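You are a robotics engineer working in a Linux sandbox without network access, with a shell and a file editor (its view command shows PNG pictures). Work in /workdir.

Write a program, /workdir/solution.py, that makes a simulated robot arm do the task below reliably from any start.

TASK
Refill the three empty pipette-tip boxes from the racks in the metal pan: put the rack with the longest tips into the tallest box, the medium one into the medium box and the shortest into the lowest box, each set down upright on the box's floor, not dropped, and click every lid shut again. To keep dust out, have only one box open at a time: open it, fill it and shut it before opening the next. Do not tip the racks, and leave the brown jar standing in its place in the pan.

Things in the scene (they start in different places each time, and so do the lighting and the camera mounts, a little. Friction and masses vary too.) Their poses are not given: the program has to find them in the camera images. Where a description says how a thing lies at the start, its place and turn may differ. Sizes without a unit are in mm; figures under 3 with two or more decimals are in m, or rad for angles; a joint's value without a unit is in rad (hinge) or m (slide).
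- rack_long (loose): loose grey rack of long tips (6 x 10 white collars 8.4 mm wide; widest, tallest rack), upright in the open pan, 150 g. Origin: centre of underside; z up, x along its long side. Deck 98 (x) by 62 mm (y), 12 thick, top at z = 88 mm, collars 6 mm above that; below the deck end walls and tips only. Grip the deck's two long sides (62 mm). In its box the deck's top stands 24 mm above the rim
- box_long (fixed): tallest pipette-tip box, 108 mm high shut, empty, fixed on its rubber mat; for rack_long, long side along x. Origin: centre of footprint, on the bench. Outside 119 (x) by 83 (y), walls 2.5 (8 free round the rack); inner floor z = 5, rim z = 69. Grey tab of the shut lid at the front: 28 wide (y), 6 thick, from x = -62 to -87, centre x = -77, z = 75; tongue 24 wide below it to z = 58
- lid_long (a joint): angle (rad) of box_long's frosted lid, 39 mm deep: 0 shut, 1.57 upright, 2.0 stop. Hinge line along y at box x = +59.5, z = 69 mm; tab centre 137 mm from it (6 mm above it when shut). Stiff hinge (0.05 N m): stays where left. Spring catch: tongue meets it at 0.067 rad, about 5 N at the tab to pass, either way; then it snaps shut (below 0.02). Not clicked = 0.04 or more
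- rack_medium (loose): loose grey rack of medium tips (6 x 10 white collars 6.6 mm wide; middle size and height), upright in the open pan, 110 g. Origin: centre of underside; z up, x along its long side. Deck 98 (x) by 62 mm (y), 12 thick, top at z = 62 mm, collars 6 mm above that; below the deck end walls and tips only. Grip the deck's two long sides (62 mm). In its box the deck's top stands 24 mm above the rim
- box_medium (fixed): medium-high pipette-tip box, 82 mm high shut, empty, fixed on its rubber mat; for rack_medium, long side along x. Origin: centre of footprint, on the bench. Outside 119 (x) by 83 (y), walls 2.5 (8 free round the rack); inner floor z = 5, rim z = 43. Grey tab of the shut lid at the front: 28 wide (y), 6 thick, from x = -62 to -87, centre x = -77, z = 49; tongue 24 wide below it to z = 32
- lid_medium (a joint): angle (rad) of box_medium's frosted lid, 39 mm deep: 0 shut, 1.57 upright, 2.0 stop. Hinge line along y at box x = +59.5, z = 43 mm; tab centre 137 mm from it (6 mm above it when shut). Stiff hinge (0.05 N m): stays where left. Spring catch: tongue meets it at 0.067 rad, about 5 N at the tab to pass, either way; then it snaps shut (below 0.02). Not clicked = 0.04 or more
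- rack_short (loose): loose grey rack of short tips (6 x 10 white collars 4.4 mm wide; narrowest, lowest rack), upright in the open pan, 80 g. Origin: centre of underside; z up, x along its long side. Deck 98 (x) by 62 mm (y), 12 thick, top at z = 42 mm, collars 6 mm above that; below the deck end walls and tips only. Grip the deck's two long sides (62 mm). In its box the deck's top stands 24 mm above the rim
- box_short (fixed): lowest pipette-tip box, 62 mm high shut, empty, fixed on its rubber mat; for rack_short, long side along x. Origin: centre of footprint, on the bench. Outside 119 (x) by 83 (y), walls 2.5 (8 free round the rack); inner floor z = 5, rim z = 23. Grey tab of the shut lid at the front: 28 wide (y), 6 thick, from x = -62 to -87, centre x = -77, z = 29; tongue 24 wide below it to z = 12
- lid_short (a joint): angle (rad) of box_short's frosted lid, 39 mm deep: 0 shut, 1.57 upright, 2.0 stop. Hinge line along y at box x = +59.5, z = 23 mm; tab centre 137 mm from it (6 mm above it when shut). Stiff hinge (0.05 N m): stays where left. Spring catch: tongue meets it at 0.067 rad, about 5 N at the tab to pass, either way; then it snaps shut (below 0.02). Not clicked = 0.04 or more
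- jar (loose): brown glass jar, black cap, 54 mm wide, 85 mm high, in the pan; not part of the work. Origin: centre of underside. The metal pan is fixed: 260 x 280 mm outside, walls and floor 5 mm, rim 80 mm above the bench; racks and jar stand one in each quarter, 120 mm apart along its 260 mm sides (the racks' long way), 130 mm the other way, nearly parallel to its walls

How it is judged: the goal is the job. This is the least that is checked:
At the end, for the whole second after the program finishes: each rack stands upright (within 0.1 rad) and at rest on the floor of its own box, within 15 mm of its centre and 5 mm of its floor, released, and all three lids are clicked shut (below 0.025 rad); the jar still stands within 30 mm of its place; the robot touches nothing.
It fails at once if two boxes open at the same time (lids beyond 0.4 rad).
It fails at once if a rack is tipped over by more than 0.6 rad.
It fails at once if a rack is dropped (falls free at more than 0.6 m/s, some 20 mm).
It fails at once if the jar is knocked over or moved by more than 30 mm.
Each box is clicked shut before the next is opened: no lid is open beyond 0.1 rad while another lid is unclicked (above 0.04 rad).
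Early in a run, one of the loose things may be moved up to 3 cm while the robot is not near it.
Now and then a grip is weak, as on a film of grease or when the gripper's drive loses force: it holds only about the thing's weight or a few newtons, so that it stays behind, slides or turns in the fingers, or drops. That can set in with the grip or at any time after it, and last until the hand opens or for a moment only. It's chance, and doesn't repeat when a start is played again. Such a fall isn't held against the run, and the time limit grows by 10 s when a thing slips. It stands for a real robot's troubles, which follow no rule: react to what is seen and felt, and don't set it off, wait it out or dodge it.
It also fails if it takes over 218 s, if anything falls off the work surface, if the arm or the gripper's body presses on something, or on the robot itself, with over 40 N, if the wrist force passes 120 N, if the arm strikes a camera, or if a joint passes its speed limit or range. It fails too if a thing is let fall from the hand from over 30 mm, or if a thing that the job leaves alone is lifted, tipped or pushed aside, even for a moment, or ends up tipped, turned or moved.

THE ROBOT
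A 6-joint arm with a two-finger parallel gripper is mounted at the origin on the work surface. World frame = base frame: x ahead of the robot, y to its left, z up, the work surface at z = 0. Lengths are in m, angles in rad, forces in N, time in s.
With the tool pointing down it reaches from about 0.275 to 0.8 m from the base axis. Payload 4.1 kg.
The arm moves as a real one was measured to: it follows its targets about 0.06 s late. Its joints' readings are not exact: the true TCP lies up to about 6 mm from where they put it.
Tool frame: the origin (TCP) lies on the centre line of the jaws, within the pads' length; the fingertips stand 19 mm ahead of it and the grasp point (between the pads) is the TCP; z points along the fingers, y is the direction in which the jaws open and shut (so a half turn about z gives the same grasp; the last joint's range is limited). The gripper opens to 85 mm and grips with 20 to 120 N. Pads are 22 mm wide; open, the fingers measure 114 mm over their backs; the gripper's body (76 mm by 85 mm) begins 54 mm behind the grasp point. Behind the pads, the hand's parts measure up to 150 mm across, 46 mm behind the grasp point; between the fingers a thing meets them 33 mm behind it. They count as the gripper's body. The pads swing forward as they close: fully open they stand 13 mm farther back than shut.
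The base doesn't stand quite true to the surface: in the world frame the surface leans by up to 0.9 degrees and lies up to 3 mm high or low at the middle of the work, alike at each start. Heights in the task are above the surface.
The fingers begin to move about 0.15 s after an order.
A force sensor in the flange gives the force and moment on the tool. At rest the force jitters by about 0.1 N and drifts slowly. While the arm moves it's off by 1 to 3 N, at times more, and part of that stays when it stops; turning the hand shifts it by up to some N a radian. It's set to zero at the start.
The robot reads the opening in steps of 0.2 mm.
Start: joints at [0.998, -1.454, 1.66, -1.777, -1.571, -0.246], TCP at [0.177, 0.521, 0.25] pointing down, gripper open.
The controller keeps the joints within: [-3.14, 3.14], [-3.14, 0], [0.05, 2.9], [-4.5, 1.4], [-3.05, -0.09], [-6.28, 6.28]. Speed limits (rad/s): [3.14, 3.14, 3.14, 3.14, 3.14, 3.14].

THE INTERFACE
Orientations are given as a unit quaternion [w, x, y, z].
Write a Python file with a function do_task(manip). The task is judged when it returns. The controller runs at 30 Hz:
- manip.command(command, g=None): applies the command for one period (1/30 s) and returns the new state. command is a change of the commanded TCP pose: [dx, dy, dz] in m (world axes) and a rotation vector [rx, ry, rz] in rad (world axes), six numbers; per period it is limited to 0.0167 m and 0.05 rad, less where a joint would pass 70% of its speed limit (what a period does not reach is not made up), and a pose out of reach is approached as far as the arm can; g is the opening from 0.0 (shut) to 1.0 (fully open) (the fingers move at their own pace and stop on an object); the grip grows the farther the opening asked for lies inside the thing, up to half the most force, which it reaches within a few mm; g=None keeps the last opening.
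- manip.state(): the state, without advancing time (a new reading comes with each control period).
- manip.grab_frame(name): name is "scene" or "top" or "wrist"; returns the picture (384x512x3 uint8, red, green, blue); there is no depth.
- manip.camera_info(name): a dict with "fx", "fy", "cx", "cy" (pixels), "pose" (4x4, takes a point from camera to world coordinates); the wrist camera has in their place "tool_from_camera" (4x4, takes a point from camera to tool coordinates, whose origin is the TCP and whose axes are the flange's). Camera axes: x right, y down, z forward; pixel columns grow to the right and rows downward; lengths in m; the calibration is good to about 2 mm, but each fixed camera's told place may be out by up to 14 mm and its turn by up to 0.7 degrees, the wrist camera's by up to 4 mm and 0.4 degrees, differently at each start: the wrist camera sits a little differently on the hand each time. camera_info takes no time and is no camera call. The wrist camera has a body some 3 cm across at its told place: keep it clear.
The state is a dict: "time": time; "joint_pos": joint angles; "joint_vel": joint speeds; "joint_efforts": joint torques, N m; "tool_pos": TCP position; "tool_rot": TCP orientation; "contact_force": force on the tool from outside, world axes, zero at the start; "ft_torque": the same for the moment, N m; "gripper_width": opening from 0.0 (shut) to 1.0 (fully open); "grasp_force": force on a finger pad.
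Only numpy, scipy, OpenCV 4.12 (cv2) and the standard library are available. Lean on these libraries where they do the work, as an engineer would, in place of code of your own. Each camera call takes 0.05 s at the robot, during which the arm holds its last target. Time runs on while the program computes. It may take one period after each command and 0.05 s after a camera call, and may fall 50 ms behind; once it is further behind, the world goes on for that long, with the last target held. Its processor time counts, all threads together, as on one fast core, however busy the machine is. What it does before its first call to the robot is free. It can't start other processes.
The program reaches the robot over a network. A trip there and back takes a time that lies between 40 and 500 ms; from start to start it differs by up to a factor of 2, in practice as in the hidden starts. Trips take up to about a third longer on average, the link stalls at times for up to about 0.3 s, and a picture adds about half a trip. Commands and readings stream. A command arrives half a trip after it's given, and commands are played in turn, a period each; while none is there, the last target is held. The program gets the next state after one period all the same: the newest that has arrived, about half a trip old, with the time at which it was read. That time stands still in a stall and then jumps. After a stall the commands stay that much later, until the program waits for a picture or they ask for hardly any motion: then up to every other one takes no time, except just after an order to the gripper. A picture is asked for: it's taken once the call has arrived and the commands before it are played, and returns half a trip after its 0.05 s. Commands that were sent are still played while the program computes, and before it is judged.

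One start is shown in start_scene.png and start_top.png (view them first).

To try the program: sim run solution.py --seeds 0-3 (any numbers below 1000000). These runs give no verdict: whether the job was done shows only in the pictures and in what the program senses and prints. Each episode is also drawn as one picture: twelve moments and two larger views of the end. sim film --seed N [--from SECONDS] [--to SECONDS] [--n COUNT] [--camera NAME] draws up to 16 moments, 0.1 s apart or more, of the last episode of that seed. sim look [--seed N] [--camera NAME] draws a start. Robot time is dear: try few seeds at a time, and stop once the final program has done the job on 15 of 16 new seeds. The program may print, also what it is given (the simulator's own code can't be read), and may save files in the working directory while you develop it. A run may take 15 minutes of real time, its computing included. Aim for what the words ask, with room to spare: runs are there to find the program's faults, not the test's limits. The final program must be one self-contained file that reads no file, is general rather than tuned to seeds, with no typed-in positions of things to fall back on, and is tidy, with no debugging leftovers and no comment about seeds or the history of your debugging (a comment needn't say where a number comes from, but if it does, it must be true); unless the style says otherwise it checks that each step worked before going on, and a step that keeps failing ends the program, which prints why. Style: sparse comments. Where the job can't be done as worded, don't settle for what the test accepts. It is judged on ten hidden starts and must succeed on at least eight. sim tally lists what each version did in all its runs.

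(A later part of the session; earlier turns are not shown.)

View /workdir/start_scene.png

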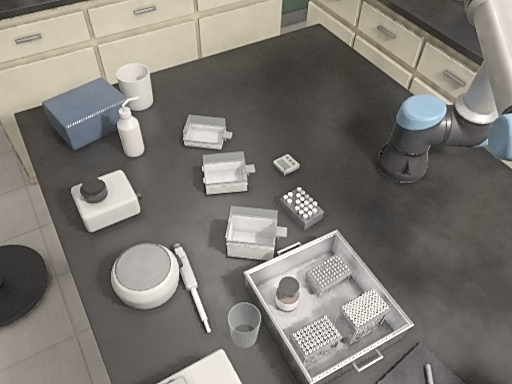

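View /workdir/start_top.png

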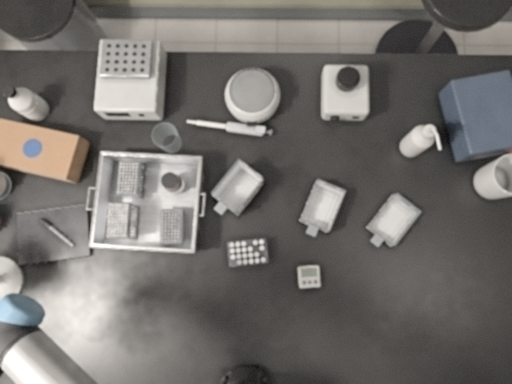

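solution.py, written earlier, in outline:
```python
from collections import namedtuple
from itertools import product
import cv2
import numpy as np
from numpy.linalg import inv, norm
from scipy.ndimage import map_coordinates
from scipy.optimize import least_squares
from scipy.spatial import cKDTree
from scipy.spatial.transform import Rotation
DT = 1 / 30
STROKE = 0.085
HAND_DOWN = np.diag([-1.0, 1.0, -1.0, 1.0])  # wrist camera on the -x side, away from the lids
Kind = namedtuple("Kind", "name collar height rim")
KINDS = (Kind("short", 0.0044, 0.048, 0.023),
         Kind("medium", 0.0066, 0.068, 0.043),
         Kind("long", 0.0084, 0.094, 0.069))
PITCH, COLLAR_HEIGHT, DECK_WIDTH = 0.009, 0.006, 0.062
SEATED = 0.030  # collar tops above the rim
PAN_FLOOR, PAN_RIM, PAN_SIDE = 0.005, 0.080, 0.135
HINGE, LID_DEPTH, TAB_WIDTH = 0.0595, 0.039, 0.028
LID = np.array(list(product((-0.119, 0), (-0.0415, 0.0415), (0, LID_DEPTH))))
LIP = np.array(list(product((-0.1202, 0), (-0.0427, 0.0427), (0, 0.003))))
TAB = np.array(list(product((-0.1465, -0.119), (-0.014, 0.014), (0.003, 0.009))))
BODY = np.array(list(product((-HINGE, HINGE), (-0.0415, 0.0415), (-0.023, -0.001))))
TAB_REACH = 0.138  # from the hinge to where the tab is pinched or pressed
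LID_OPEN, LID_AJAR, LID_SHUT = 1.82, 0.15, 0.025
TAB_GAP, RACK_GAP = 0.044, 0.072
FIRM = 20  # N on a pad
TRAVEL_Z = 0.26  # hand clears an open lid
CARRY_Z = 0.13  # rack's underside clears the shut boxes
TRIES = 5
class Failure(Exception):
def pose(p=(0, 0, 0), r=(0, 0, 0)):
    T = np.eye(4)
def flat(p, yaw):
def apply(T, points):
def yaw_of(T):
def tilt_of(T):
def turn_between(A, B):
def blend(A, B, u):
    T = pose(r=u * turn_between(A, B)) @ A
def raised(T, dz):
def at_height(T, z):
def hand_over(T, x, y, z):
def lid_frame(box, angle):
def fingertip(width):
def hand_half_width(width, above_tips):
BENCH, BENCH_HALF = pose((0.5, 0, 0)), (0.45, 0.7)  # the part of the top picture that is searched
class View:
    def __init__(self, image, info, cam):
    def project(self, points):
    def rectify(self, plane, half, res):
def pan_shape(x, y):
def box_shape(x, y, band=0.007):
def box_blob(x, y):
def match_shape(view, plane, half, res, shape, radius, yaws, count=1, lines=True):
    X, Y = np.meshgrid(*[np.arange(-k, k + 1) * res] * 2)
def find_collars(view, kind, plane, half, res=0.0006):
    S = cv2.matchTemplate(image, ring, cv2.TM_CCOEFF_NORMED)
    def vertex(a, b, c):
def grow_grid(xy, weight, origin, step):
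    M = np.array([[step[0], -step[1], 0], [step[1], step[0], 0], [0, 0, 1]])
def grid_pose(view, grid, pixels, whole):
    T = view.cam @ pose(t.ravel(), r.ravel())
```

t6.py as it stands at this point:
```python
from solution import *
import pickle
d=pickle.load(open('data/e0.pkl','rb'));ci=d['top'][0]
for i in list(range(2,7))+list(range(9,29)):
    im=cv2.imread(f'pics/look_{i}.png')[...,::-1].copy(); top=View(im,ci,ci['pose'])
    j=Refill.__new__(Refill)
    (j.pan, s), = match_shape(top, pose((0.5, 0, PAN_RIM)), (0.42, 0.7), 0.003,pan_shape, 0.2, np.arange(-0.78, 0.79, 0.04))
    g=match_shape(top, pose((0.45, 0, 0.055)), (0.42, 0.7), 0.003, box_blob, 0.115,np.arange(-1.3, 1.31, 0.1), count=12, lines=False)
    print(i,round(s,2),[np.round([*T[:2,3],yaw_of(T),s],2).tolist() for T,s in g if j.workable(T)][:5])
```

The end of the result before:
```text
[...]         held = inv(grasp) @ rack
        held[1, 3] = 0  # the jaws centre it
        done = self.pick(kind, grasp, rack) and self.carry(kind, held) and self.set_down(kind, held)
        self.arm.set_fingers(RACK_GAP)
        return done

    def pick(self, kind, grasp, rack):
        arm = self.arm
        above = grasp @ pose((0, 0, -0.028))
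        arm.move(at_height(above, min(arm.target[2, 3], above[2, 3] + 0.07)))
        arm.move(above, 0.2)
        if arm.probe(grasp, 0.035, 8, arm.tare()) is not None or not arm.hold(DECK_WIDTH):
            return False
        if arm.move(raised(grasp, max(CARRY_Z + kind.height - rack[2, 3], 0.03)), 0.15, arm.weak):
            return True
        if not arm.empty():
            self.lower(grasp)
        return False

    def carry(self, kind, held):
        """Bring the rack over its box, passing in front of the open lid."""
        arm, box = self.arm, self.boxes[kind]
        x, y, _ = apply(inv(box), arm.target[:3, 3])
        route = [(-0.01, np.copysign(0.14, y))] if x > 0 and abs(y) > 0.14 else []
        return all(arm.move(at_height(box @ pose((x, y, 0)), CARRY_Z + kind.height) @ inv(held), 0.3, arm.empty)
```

```bash
cd /workdir; sim run solution.py --seeds 101-104
```

```bash
cd /workdir; sim run solution.py --seeds 105-108
```

```text
seed 101: ran (134.93 s, 3.0 s of it while the program computed)
  peaks (forces smoothed over 0.04 s; joint_speed as a share of its limit): {'wrist_N': 24.49, 'joint_speed': 0.4}
  printed:
      30.0 s  medium box open, lid at 1.78 rad
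      47.2 s  medium rack seated, 0.1 mm off centre
      58.4 s  medium box shut, lid at 0.004 rad
      69.2 s  long box open, lid at 1.79 rad
      84.9 s  long rack seated, 0.9 mm off centre
      96.0 s  long box shut, lid at 0.000 rad
     106.7 s  short box open, lid at 1.79 rad
     122.5 s  short rack seated, 0.5 mm off centre
     133.4 s  short box shut, lid at 0.002 rad
     133.4 s  all three boxes are filled and shut
seed 102: ran (125.39 s, 3.08 s of it while the program computed)
  peaks (forces smoothed over 0.04 s; joint_speed as a share of its limit): {'wrist_N': 24.28, 'joint_speed': 0.41}
  printed:
      26.4 s  short box open, lid at 1.79 rad
      42.7 s  short rack seated, 0.2 mm off centre
      53.0 s  short box shut, lid at 0.001 rad
      62.9 s  medium box open, lid at 1.79 rad
      79.2 s  medium rack seated, 0.3 mm off centre
      89.7 s  medium box shut, lid at 0.001 rad
      99.9 s  long box open, lid at 1.79 rad
     113.1 s  long rack seated, 0.9 mm off centre
     123.9 s  long box shut, lid at 0.003 rad
     123.9 s  all three boxes are filled and shut
seed 103: ran (126.39 s, 3.02 s of it while the program computed)
  peaks (forces smoothed over 0.04 s; joint_speed as a share of its limit): {'wrist_N': 18.17, 'joint_speed': 0.41}
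  printed:
      27.5 s  long box open, lid at 1.79 rad
      43.1 s  long rack seated, 1.2 mm off centre
      53.8 s  long box shut, lid at 0.003 rad
      63.7 s  medium box open, lid at 1.78 rad
      79.4 s  medium rack seated, 0.8 mm off centre
      89.9 s  medium box shut, lid at 0.007 rad
      99.8 s  short box open, lid at 1.78 rad
     114.6 s  short rack seated, 0.8 mm off centre
     124.9 s  short box shut, lid at 0.004 rad
     124.9 s  all three boxes are filled and shut
seed 104: ran (127.58 s, 2.99 s of it while the program computed)
  peaks (forces smoothed over 0.04 s; joint_speed as a share of its limit): {'wrist_N': 20.44, 'joint_speed': 0.39}
  printed:
      28.2 s  medium box open, lid at 1.79 rad
      44.3 s  medium rack seated, 0.2 mm off centre
      55.0 s  medium box shut, lid at 0.001 rad
      65.1 s  long box open, lid at 1.78 rad
      79.7 s  long rack seated, 0.9 mm off centre
      90.4 s  long box shut, lid at 0.003 rad
     100.4 s  short box open, lid at 1.79 rad
     115.5 s  short rack seated, 0.3 mm off centre
     126.1 s  short box shut, lid at 0.000 rad
     126.1 s  all three boxes are filled and shut
seed 101 drawn, picture: /workdir/pics/film_18_101.png
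seed 102 drawn, picture: /workdir/pics/film_18_102.png
seed 103 drawn, picture: /workdir/pics/film_18_103.png
seed 104 drawn, picture: /workdir/pics/film_18_104.png
4 run
```

```text
seed 105: ran (130.82 s, 2.96 s of it while the program computed)
  peaks (forces smoothed over 0.04 s; joint_speed as a share of its limit): {'wrist_N': 24.37, 'joint_speed': 0.39}
  printed:
      29.1 s  short box open, lid at 1.79 rad
      46.1 s  short rack seated, 0.3 mm off centre
      56.9 s  short box shut, lid at 0.000 rad
      67.5 s  medium box open, lid at 1.79 rad
      82.8 s  medium rack seated, 0.4 mm off centre
      93.8 s  medium box shut, lid at 0.002 rad
     104.0 s  long box open, lid at 1.78 rad
     118.4 s  long rack seated, 0.9 mm off centre
     129.3 s  long box shut, lid at 0.003 rad
     129.3 s  all three boxes are filled and shut
seed 106: ran (131.36 s, 2.92 s of it while the program computed)
  peaks (forces smoothed over 0.04 s; joint_speed as a share of its limit): {'wrist_N': 23.51, 'joint_speed': 0.4}
  printed:
      28.6 s  long box open, lid at 1.79 rad
      45.3 s  long rack seated, 1.7 mm off centre
      55.9 s  long box shut, lid at 0.007 rad
      66.4 s  medium box open, lid at 1.79 rad
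      82.4 s  medium rack seated, 0.6 mm off centre
      93.4 s  medium box shut, lid at 0.004 rad
     103.7 s  short box open, lid at 1.79 rad
     118.8 s  short rack seated, 0.4 mm off centre
     129.9 s  short box shut, lid at 0.003 rad
     129.9 s  all three boxes are filled and shut
seed 107: ran (135.29 s, 2.97 s of it while the program computed)
  peaks (forces smoothed over 0.04 s; joint_speed as a share of its limit): {'wrist_N': 24.57, 'joint_speed': 0.4}
  printed:
      27.6 s  medium box open, lid at 1.79 rad
      43.5 s  medium rack seated, 0.3 mm off centre
      53.8 s  medium box shut, lid at 0.006 rad
      64.0 s  short box open, lid at 1.79 rad
      79.5 s  short rack seated, 0.4 mm off centre
      89.7 s  short box shut, lid at 0.002 rad
     100.1 s  long box open, lid at 1.79 rad
     109.5 s  no hold on the long rack
     123.7 s  long rack seated, 0.9 mm off centre
     133.8 s  long box shut, lid at 0.005 rad
     133.8 s  all three boxes are filled and shut
seed 108: ran (130.58 s, 2.92 s of it while the program computed)
  peaks (forces smoothed over 0.04 s; joint_speed as a share of its limit): {'wrist_N': 19.0, 'joint_speed': 0.4}
  printed:
      27.9 s  short box open, lid at 1.79 rad
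      45.2 s  short rack seated, 0.8 mm off centre
      56.0 s  short box shut, lid at 0.004 rad
      66.7 s  medium box open, lid at 1.79 rad
      82.0 s  medium rack seated, 0.6 mm off centre
      92.9 s  medium box shut, lid at 0.002 rad
     103.1 s  long box open, lid at 1.79 rad
     118.0 s  long rack seated, 1.3 mm off centre
     129.1 s  long box shut, lid at 0.002 rad
     129.1 s  all three boxes are filled and shut
seed 105 drawn, picture: /workdir/pics/film_22_105.png
seed 106 drawn, picture: /workdir/pics/film_22_106.png
seed 107 drawn, picture: /workdir/pics/film_22_107.png
seed 108 drawn, picture: /workdir/pics/film_22_108.png
4 run
```

```bash
cd /workdir; sim run solution.py --seeds 109-112; sim run solution.py --seeds 113-116; sim tally
python3 - <<'E'
import cv2,glob,numpy as np
for name,rng in (('m',range(101,109)),('m2',range(109,117))):
    L=[]
    for s in rng:
        im=cv2.imread(glob.glob(f'pics/film_*_{s}.png')[0]); a=cv2.resize(im[:225,:300],(400,300)); b=cv2.resize(im[450:675,900:],(400,300)); c=cv2.resize(im[675:,:600],(400,300))
        a=cv2.resize(im[20:215,60:260],(330,322),interpolation=2);b=cv2.resize(im[470:665,960:1160],(330,322),interpolation=2);c=cv2.resize(im[675:,:600],(380,322))
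        L.append(cv2.putText(np.hstack([a,b,c]),str(s),(5,310),0,.8,(0,0,255),2))
    cv2.imwrite(name+'.png',np.vstack([np.hstack(L[i:i+2]) for i in range(0,8,2)]))
E
```

View /workdir/m.png

View /workdir/m2.png

```text
seed 109: ran (139.1 s, 2.96 s of it while the program computed)
  peaks (forces smoothed over 0.04 s; joint_speed as a share of its limit): {'wrist_N': 24.42, 'joint_speed': 0.39}
  printed:
      29.1 s  long box open, lid at 1.78 rad
      46.0 s  long rack seated, 0.7 mm off centre
      56.9 s  long box shut, lid at 0.004 rad
      67.6 s  medium box open, lid at 1.78 rad
      83.7 s  medium rack seated, 0.4 mm off centre
      94.2 s  medium box shut, lid at 0.002 rad
     104.7 s  short box open, lid at 1.79 rad
     111.5 s  no hold on the short rack
     126.8 s  short rack seated, 0.3 mm off centre
     137.6 s  short box shut, lid at 0.002 rad
     137.6 s  all three boxes are filled and shut
seed 110: ran (18.27 s, 2.1 s of it while the program computed)
  peaks (forces smoothed over 0.04 s; joint_speed as a share of its limit): {'wrist_N': 2.8, 'joint_speed': 0.39}
  printed:
      16.8 s  stopped: found only 2 of the three boxes
seed 111: ran (128.96 s, 3.04 s of it while the program computed)
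  peaks (forces smoothed over 0.04 s; joint_speed as a share of its limit): {'wrist_N': 21.53, 'joint_speed': 0.39}
  printed:
      28.7 s  medium box open, lid at 1.78 rad
      44.9 s  medium rack seated, 0.3 mm off centre
      55.7 s  medium box shut, lid at 0.002 rad
      66.0 s  short box open, lid at 1.79 rad
      81.5 s  short rack seated, 0.4 mm off centre
      92.2 s  short box shut, lid at 0.002 rad
     102.5 s  long box open, lid at 1.79 rad
     116.9 s  long rack seated, 0.9 mm off centre
     127.5 s  long box shut, lid at 0.001 rad
     127.5 s  all three boxes are filled and shut
seed 112: ran (134.5 s, 2.96 s of it while the program computed)
  peaks (forces smoothed over 0.04 s; joint_speed as a share of its limit): {'wrist_N': 51.4, 'joint_speed': 0.39}
  printed:
      29.8 s  short box open, lid at 1.79 rad
      47.6 s  short rack seated, 0.2 mm off centre
      59.0 s  short box shut, lid at 0.002 rad
      69.7 s  long box open, lid at 1.79 rad
      86.5 s  long rack seated, 1.0 mm off centre
      97.7 s  long box shut, lid at 0.000 rad
     108.2 s  medium box open, lid at 1.79 rad
     121.7 s  medium rack seated, 0.6 mm off centre
     133.0 s  medium box shut, lid at 0.001 rad
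     133.0 s  all three boxes are filled and shut
seed 109 drawn, picture: /workdir/pics/film_26_109.png
seed 110 drawn, picture: /workdir/pics/film_26_110.png
seed 111 drawn, picture: /workdir/pics/film_26_111.png
seed 112 drawn, picture: /workdir/pics/film_26_112.png
4 run
seed 113: ran (124.37 s, 2.95 s of it while the program computed)
  peaks (forces smoothed over 0.04 s; joint_speed as a share of its limit): {'wrist_N': 23.77, 'joint_speed': 0.39}
  printed:
      27.1 s  long box open, lid at 1.79 rad
      42.0 s  long rack seated, 0.2 mm off centre
      52.3 s  long box shut, lid at 0.001 rad
      62.2 s  medium box open, lid at 1.78 rad
      77.6 s  medium rack seated, 0.4 mm off centre
      87.8 s  medium box shut, lid at 0.002 rad
      98.1 s  short box open, lid at 1.79 rad
     112.5 s  short rack seated, 0.4 mm off centre
     122.8 s  short box shut, lid at 0.002 rad
     122.8 s  all three boxes are filled and shut
seed 114: ran (125.42 s, 2.96 s of it while the program computed)
  peaks (forces smoothed over 0.04 s; joint_speed as a share of its limit): {'wrist_N': 15.42, 'joint_speed': 0.39}
  printed:
      27.6 s  medium box open, lid at 1.79 rad
      43.8 s  medium rack seated, 0.5 mm off centre
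      54.1 s  medium box shut, lid at 0.002 rad
      64.2 s  long box open, lid at 1.79 rad
      78.3 s  long rack seated, 0.6 mm off centre
      88.8 s  long box shut, lid at 0.001 rad
      98.6 s  short box open, lid at 1.79 rad
     113.8 s  short rack seated, 0.3 mm off centre
     123.9 s  short box shut, lid at 0.001 rad
     123.9 s  all three boxes are filled and shut
seed 115: ran (140.59 s, 2.92 s of it while the program computed)
  peaks (forces smoothed over 0.04 s; joint_speed as a share of its limit): {'wrist_N': 22.59, 'joint_speed': 0.42}
  printed:
      28.3 s  medium box open, lid at 1.79 rad
      38.7 s  no hold on the medium rack
      55.1 s  medium rack seated, 0.2 mm off centre
      65.9 s  medium box shut, lid at 0.001 rad
      76.4 s  short box open, lid at 1.79 rad
      93.1 s  short rack seated, 0.4 mm off centre
     104.0 s  short box shut, lid at 0.002 rad
     114.3 s  long box open, lid at 1.79 rad
     128.4 s  long rack seated, 1.0 mm off centre
     139.1 s  long box shut, lid at 0.003 rad
     139.1 s  all three boxes are filled and shut
seed 116: ran (132.22 s, 2.98 s of it while the program computed)
  peaks (forces smoothed over 0.04 s; joint_speed as a share of its limit): {'wrist_N': 19.66, 'joint_speed': 0.4}
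  printed:
      28.3 s  short box open, lid at 1.79 rad
      46.3 s  short rack seated, 0.1 mm off centre
      56.9 s  short box shut, lid at 0.001 rad
      67.2 s  long box open, lid at 1.79 rad
      83.4 s  long rack seated, 0.7 mm off centre
      94.5 s  long box shut, lid at 0.008 rad
     104.8 s  medium box open, lid at 1.79 rad
     120.1 s  medium rack seated, 0.3 mm off centre
     130.7 s  medium box shut, lid at 0.007 rad
     130.7 s  all three boxes are filled and shut
seed 113 drawn, picture: /workdir/pics/film_30_113.png
seed 114 drawn, picture: /workdir/pics/film_30_114.png
seed 115 drawn, picture: /workdir/pics/film_30_115.png
seed 116 drawn, picture: /workdir/pics/film_30_116.png
4 run
version 1, e0.py: 1 runs, on seeds 1; peak wrist force 1 N, highest fall 0 mm, largest shift of a thing to be left alone 0 mm
version 2, r.py: 2 runs, on seeds 1-2; peak wrist force 4 N, highest fall 0 mm, largest shift of a thing to be left alone 0 mm
version 3, r.py: 1 runs, on seeds 3; peak wrist force 17 N, highest fall 0 mm, largest shift of a thing to be left alone 0 mm
version 4, r.py: 1 runs, on seeds 3; peak wrist force 34 N, highest fall 0 mm, largest shift of a thing to be left alone 0 mm
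version 5, r.py: 4 runs, on seeds 12-15; peak wrist force 32 N, highest fall 0 mm, largest shift of a thing to be left alone 0 mm
version 6, r.py: 4 runs, on seeds 15,19,21,29; peak wrist force 38 N, highest fall 0 mm, largest shift of a thing to be left alone 0 mm
version 7, r.py: 1 runs, on seeds 19; peak wrist force 22 N, highest fall 84 mm, largest shift of a thing to be left alone 0 mm
version 8, solution.py as it stands: 16 runs, on seeds 101-116; peak wrist force 51 N, highest fall 0 mm, largest shift of a thing to be left alone 0 mm
```

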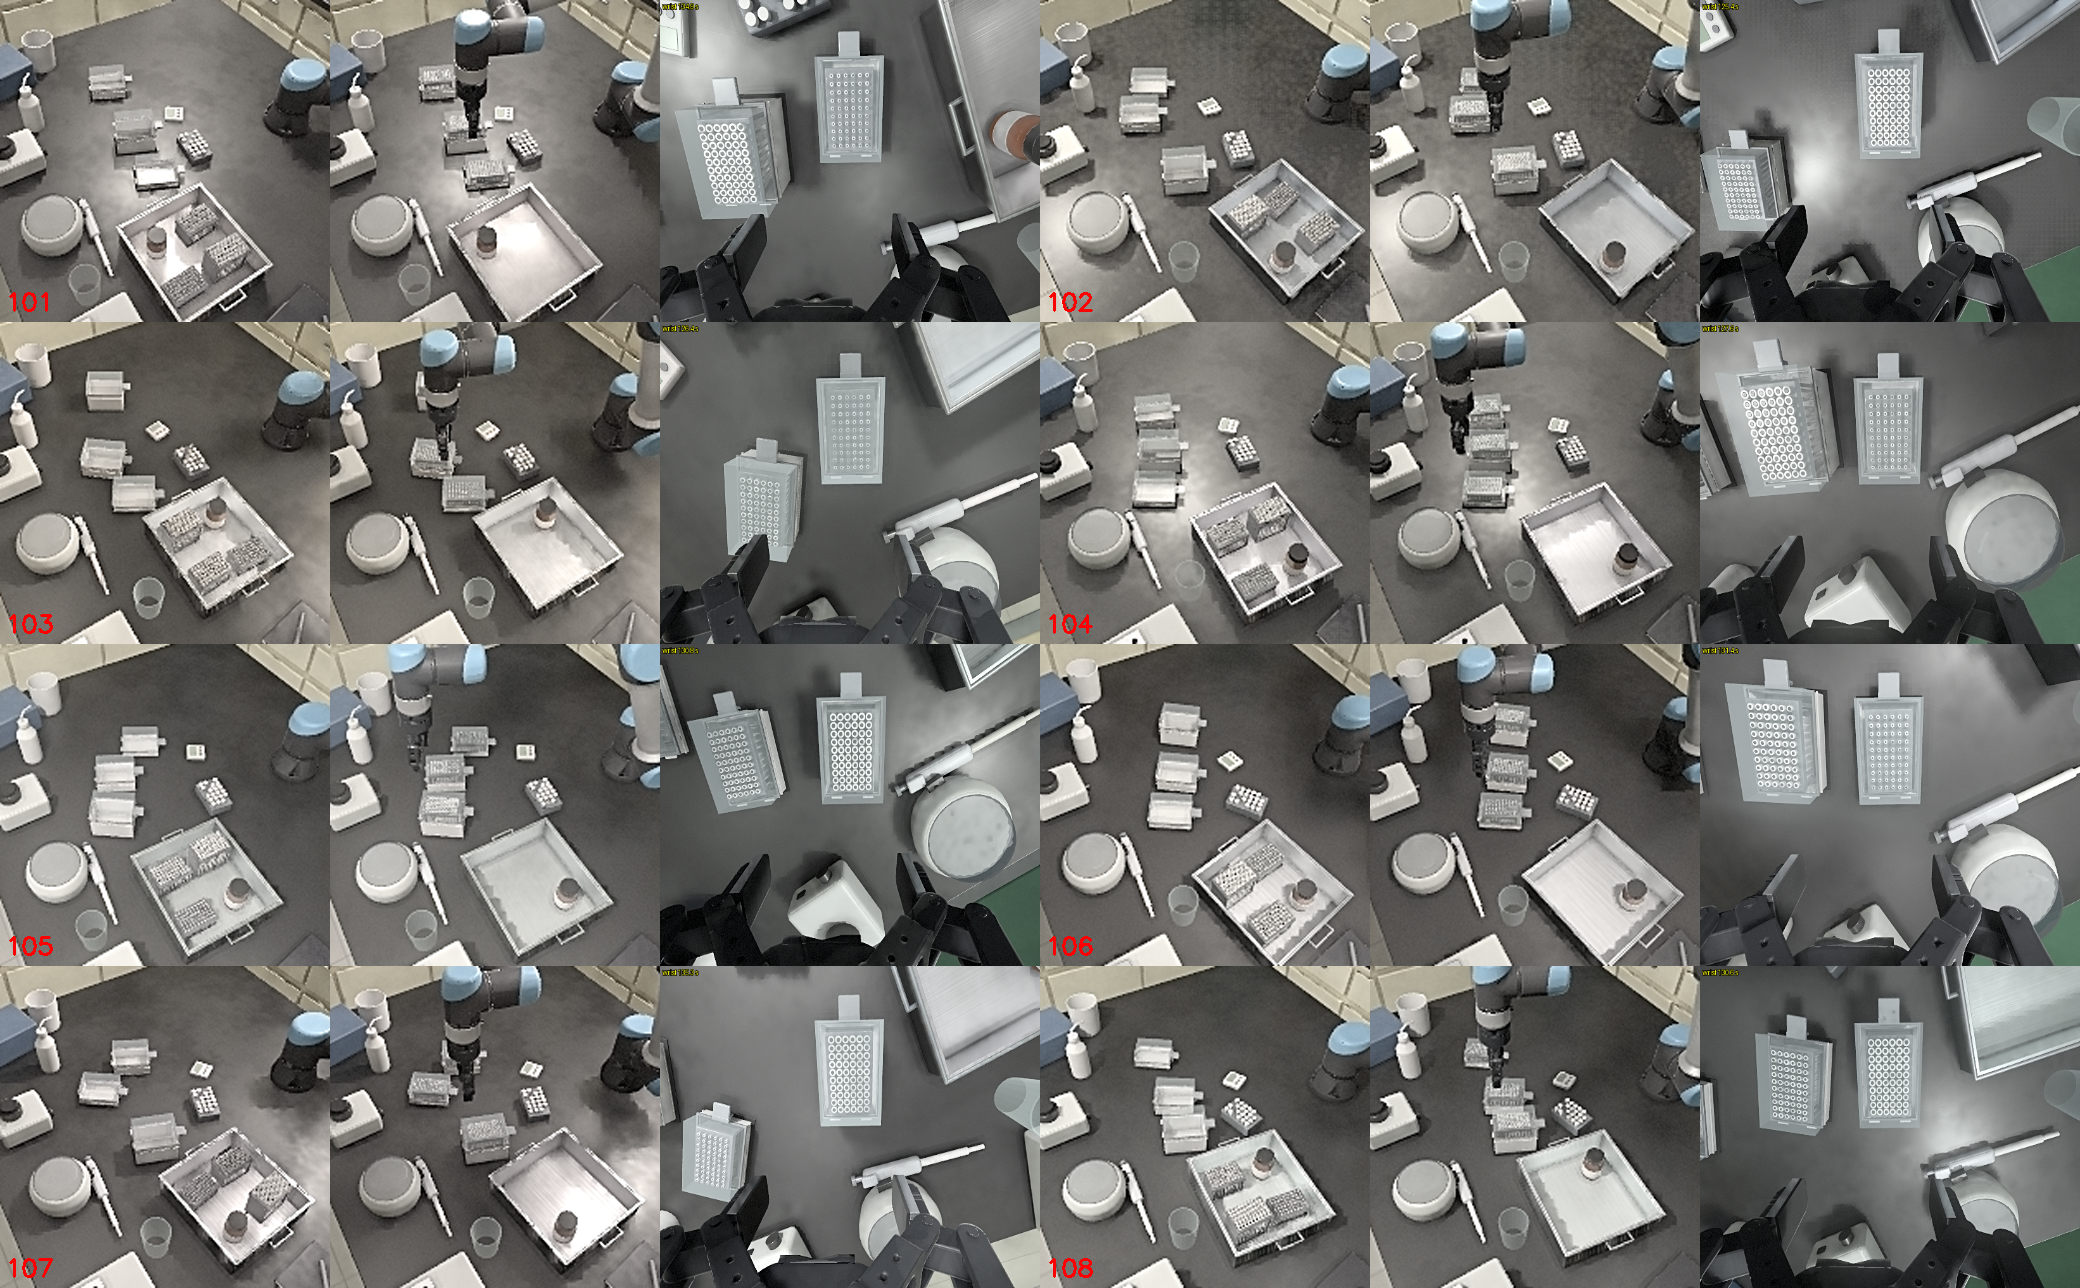

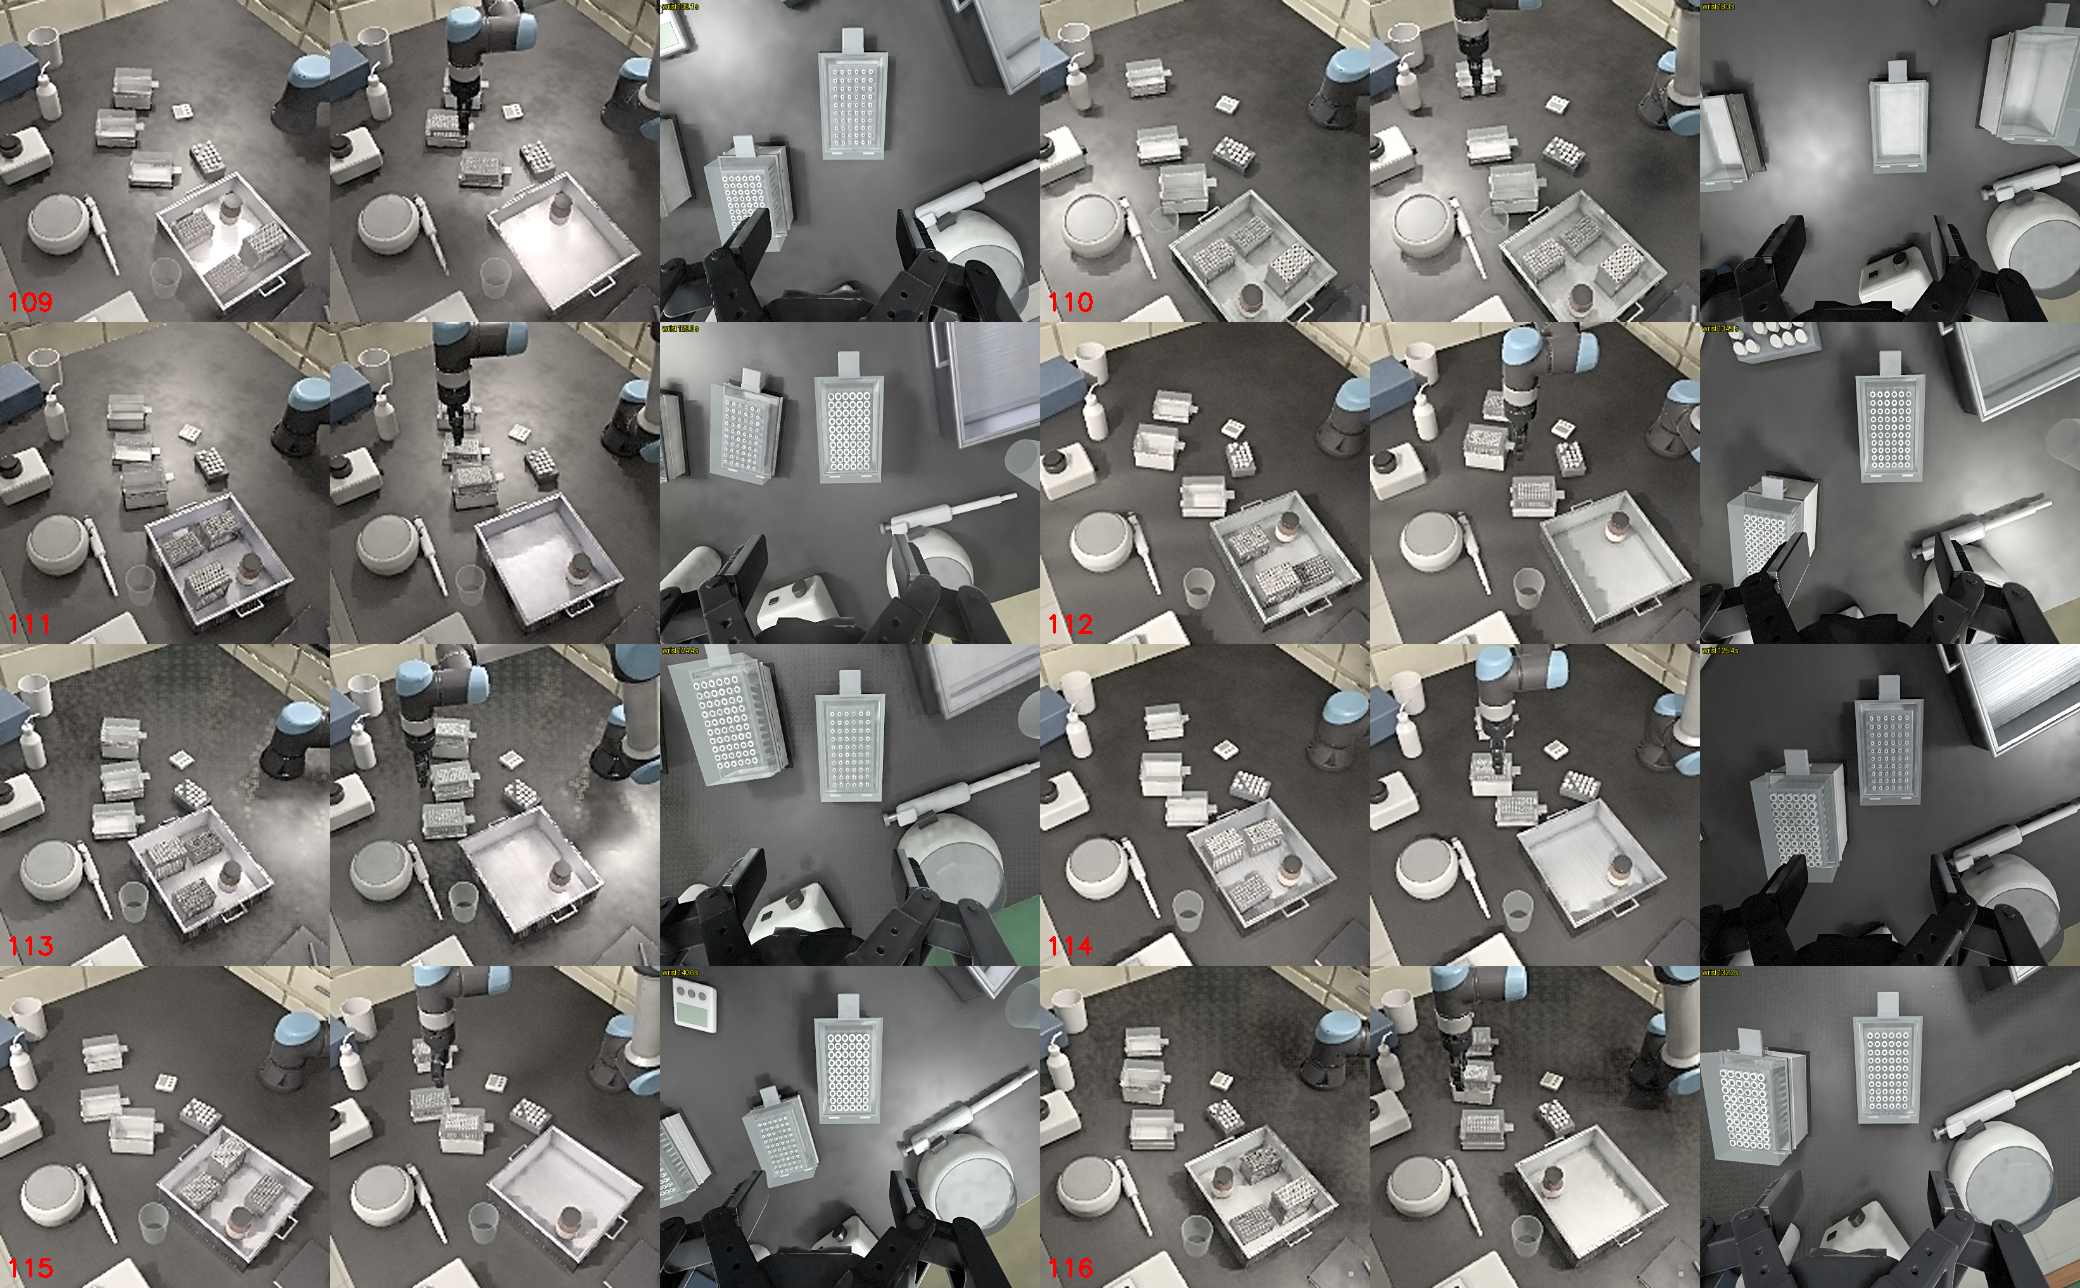

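```bash
cd /workdir; f=$(sim look --seed 110 --camera top | awk '{print $2}'); python3 - $f <<'E'
from solution import *
import pickle,sys
ci=pickle.load(open('data/e0.pkl','rb'))['top'][0]
im=cv2.imread(sys.argv[1]); top=View(im[...,::-1].copy(),ci,ci['pose']); j=Refill.__new__(Refill)
(j.pan,s),=match_shape(top,raised(BENCH,PAN_RIM),BENCH_HALF,.003,pan_shape,.2,np.arange(-.78,.79,.04))
im=cv2.resize(im,None,fx=2,fy=2)
for n,(T,s) in enumerate(match_shape(top,raised(BENCH,.055),BENCH_HALF,.003,box_blob,.115,np.arange(-1.3,1.31,.1),count=16,lines=False)):
    print(n,np.round([*T[:2,3],yaw_of(T),s],2),j.workable(T)); cv2.putText(im,str(n),tuple((2*top.project(T[:3,3])).astype(int).tolist()),0,.7,(0,0,255),2)
cv2.imwrite('m.png',im)
E
```

View /workdir/m.png

```text
0 [ 0.55 -0.16 -0.4   0.88] True
1 [ 0.58  0.03 -0.5   0.86] True
2 [ 0.81 -0.29 -1.3   0.68] False
3 [ 0.53 -0.53  0.    0.65] False
4 [ 0.65  0.54 -0.1   0.59] False
5 [ 0.84 -0.04 -0.1   0.59] False
6 [ 0.39 -0.03 -0.8   0.54] True
7 [ 0.42 -0.45  1.2   0.54] False
8 [0.82 0.34 1.3  0.52] False
9 [0.51 0.41 0.1  0.51] False
10 [0.6  0.3  0.   0.51] False
11 [ 0.7  -0.48  1.2   0.49] False
12 [ 0.3  -0.2  -0.1   0.46] True
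13 [0.5  0.19 0.1  0.45] False
14 [0.31 0.3  0.1  0.43] True
15 [ 0.21  0.58 -1.3   0.41] False
```

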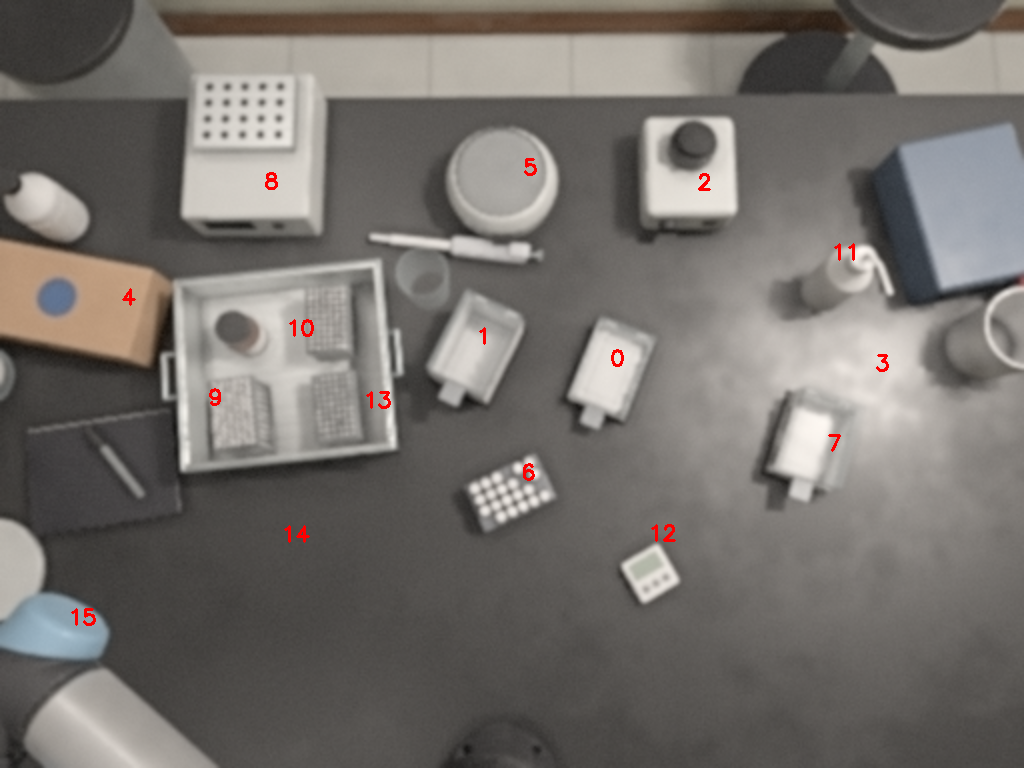

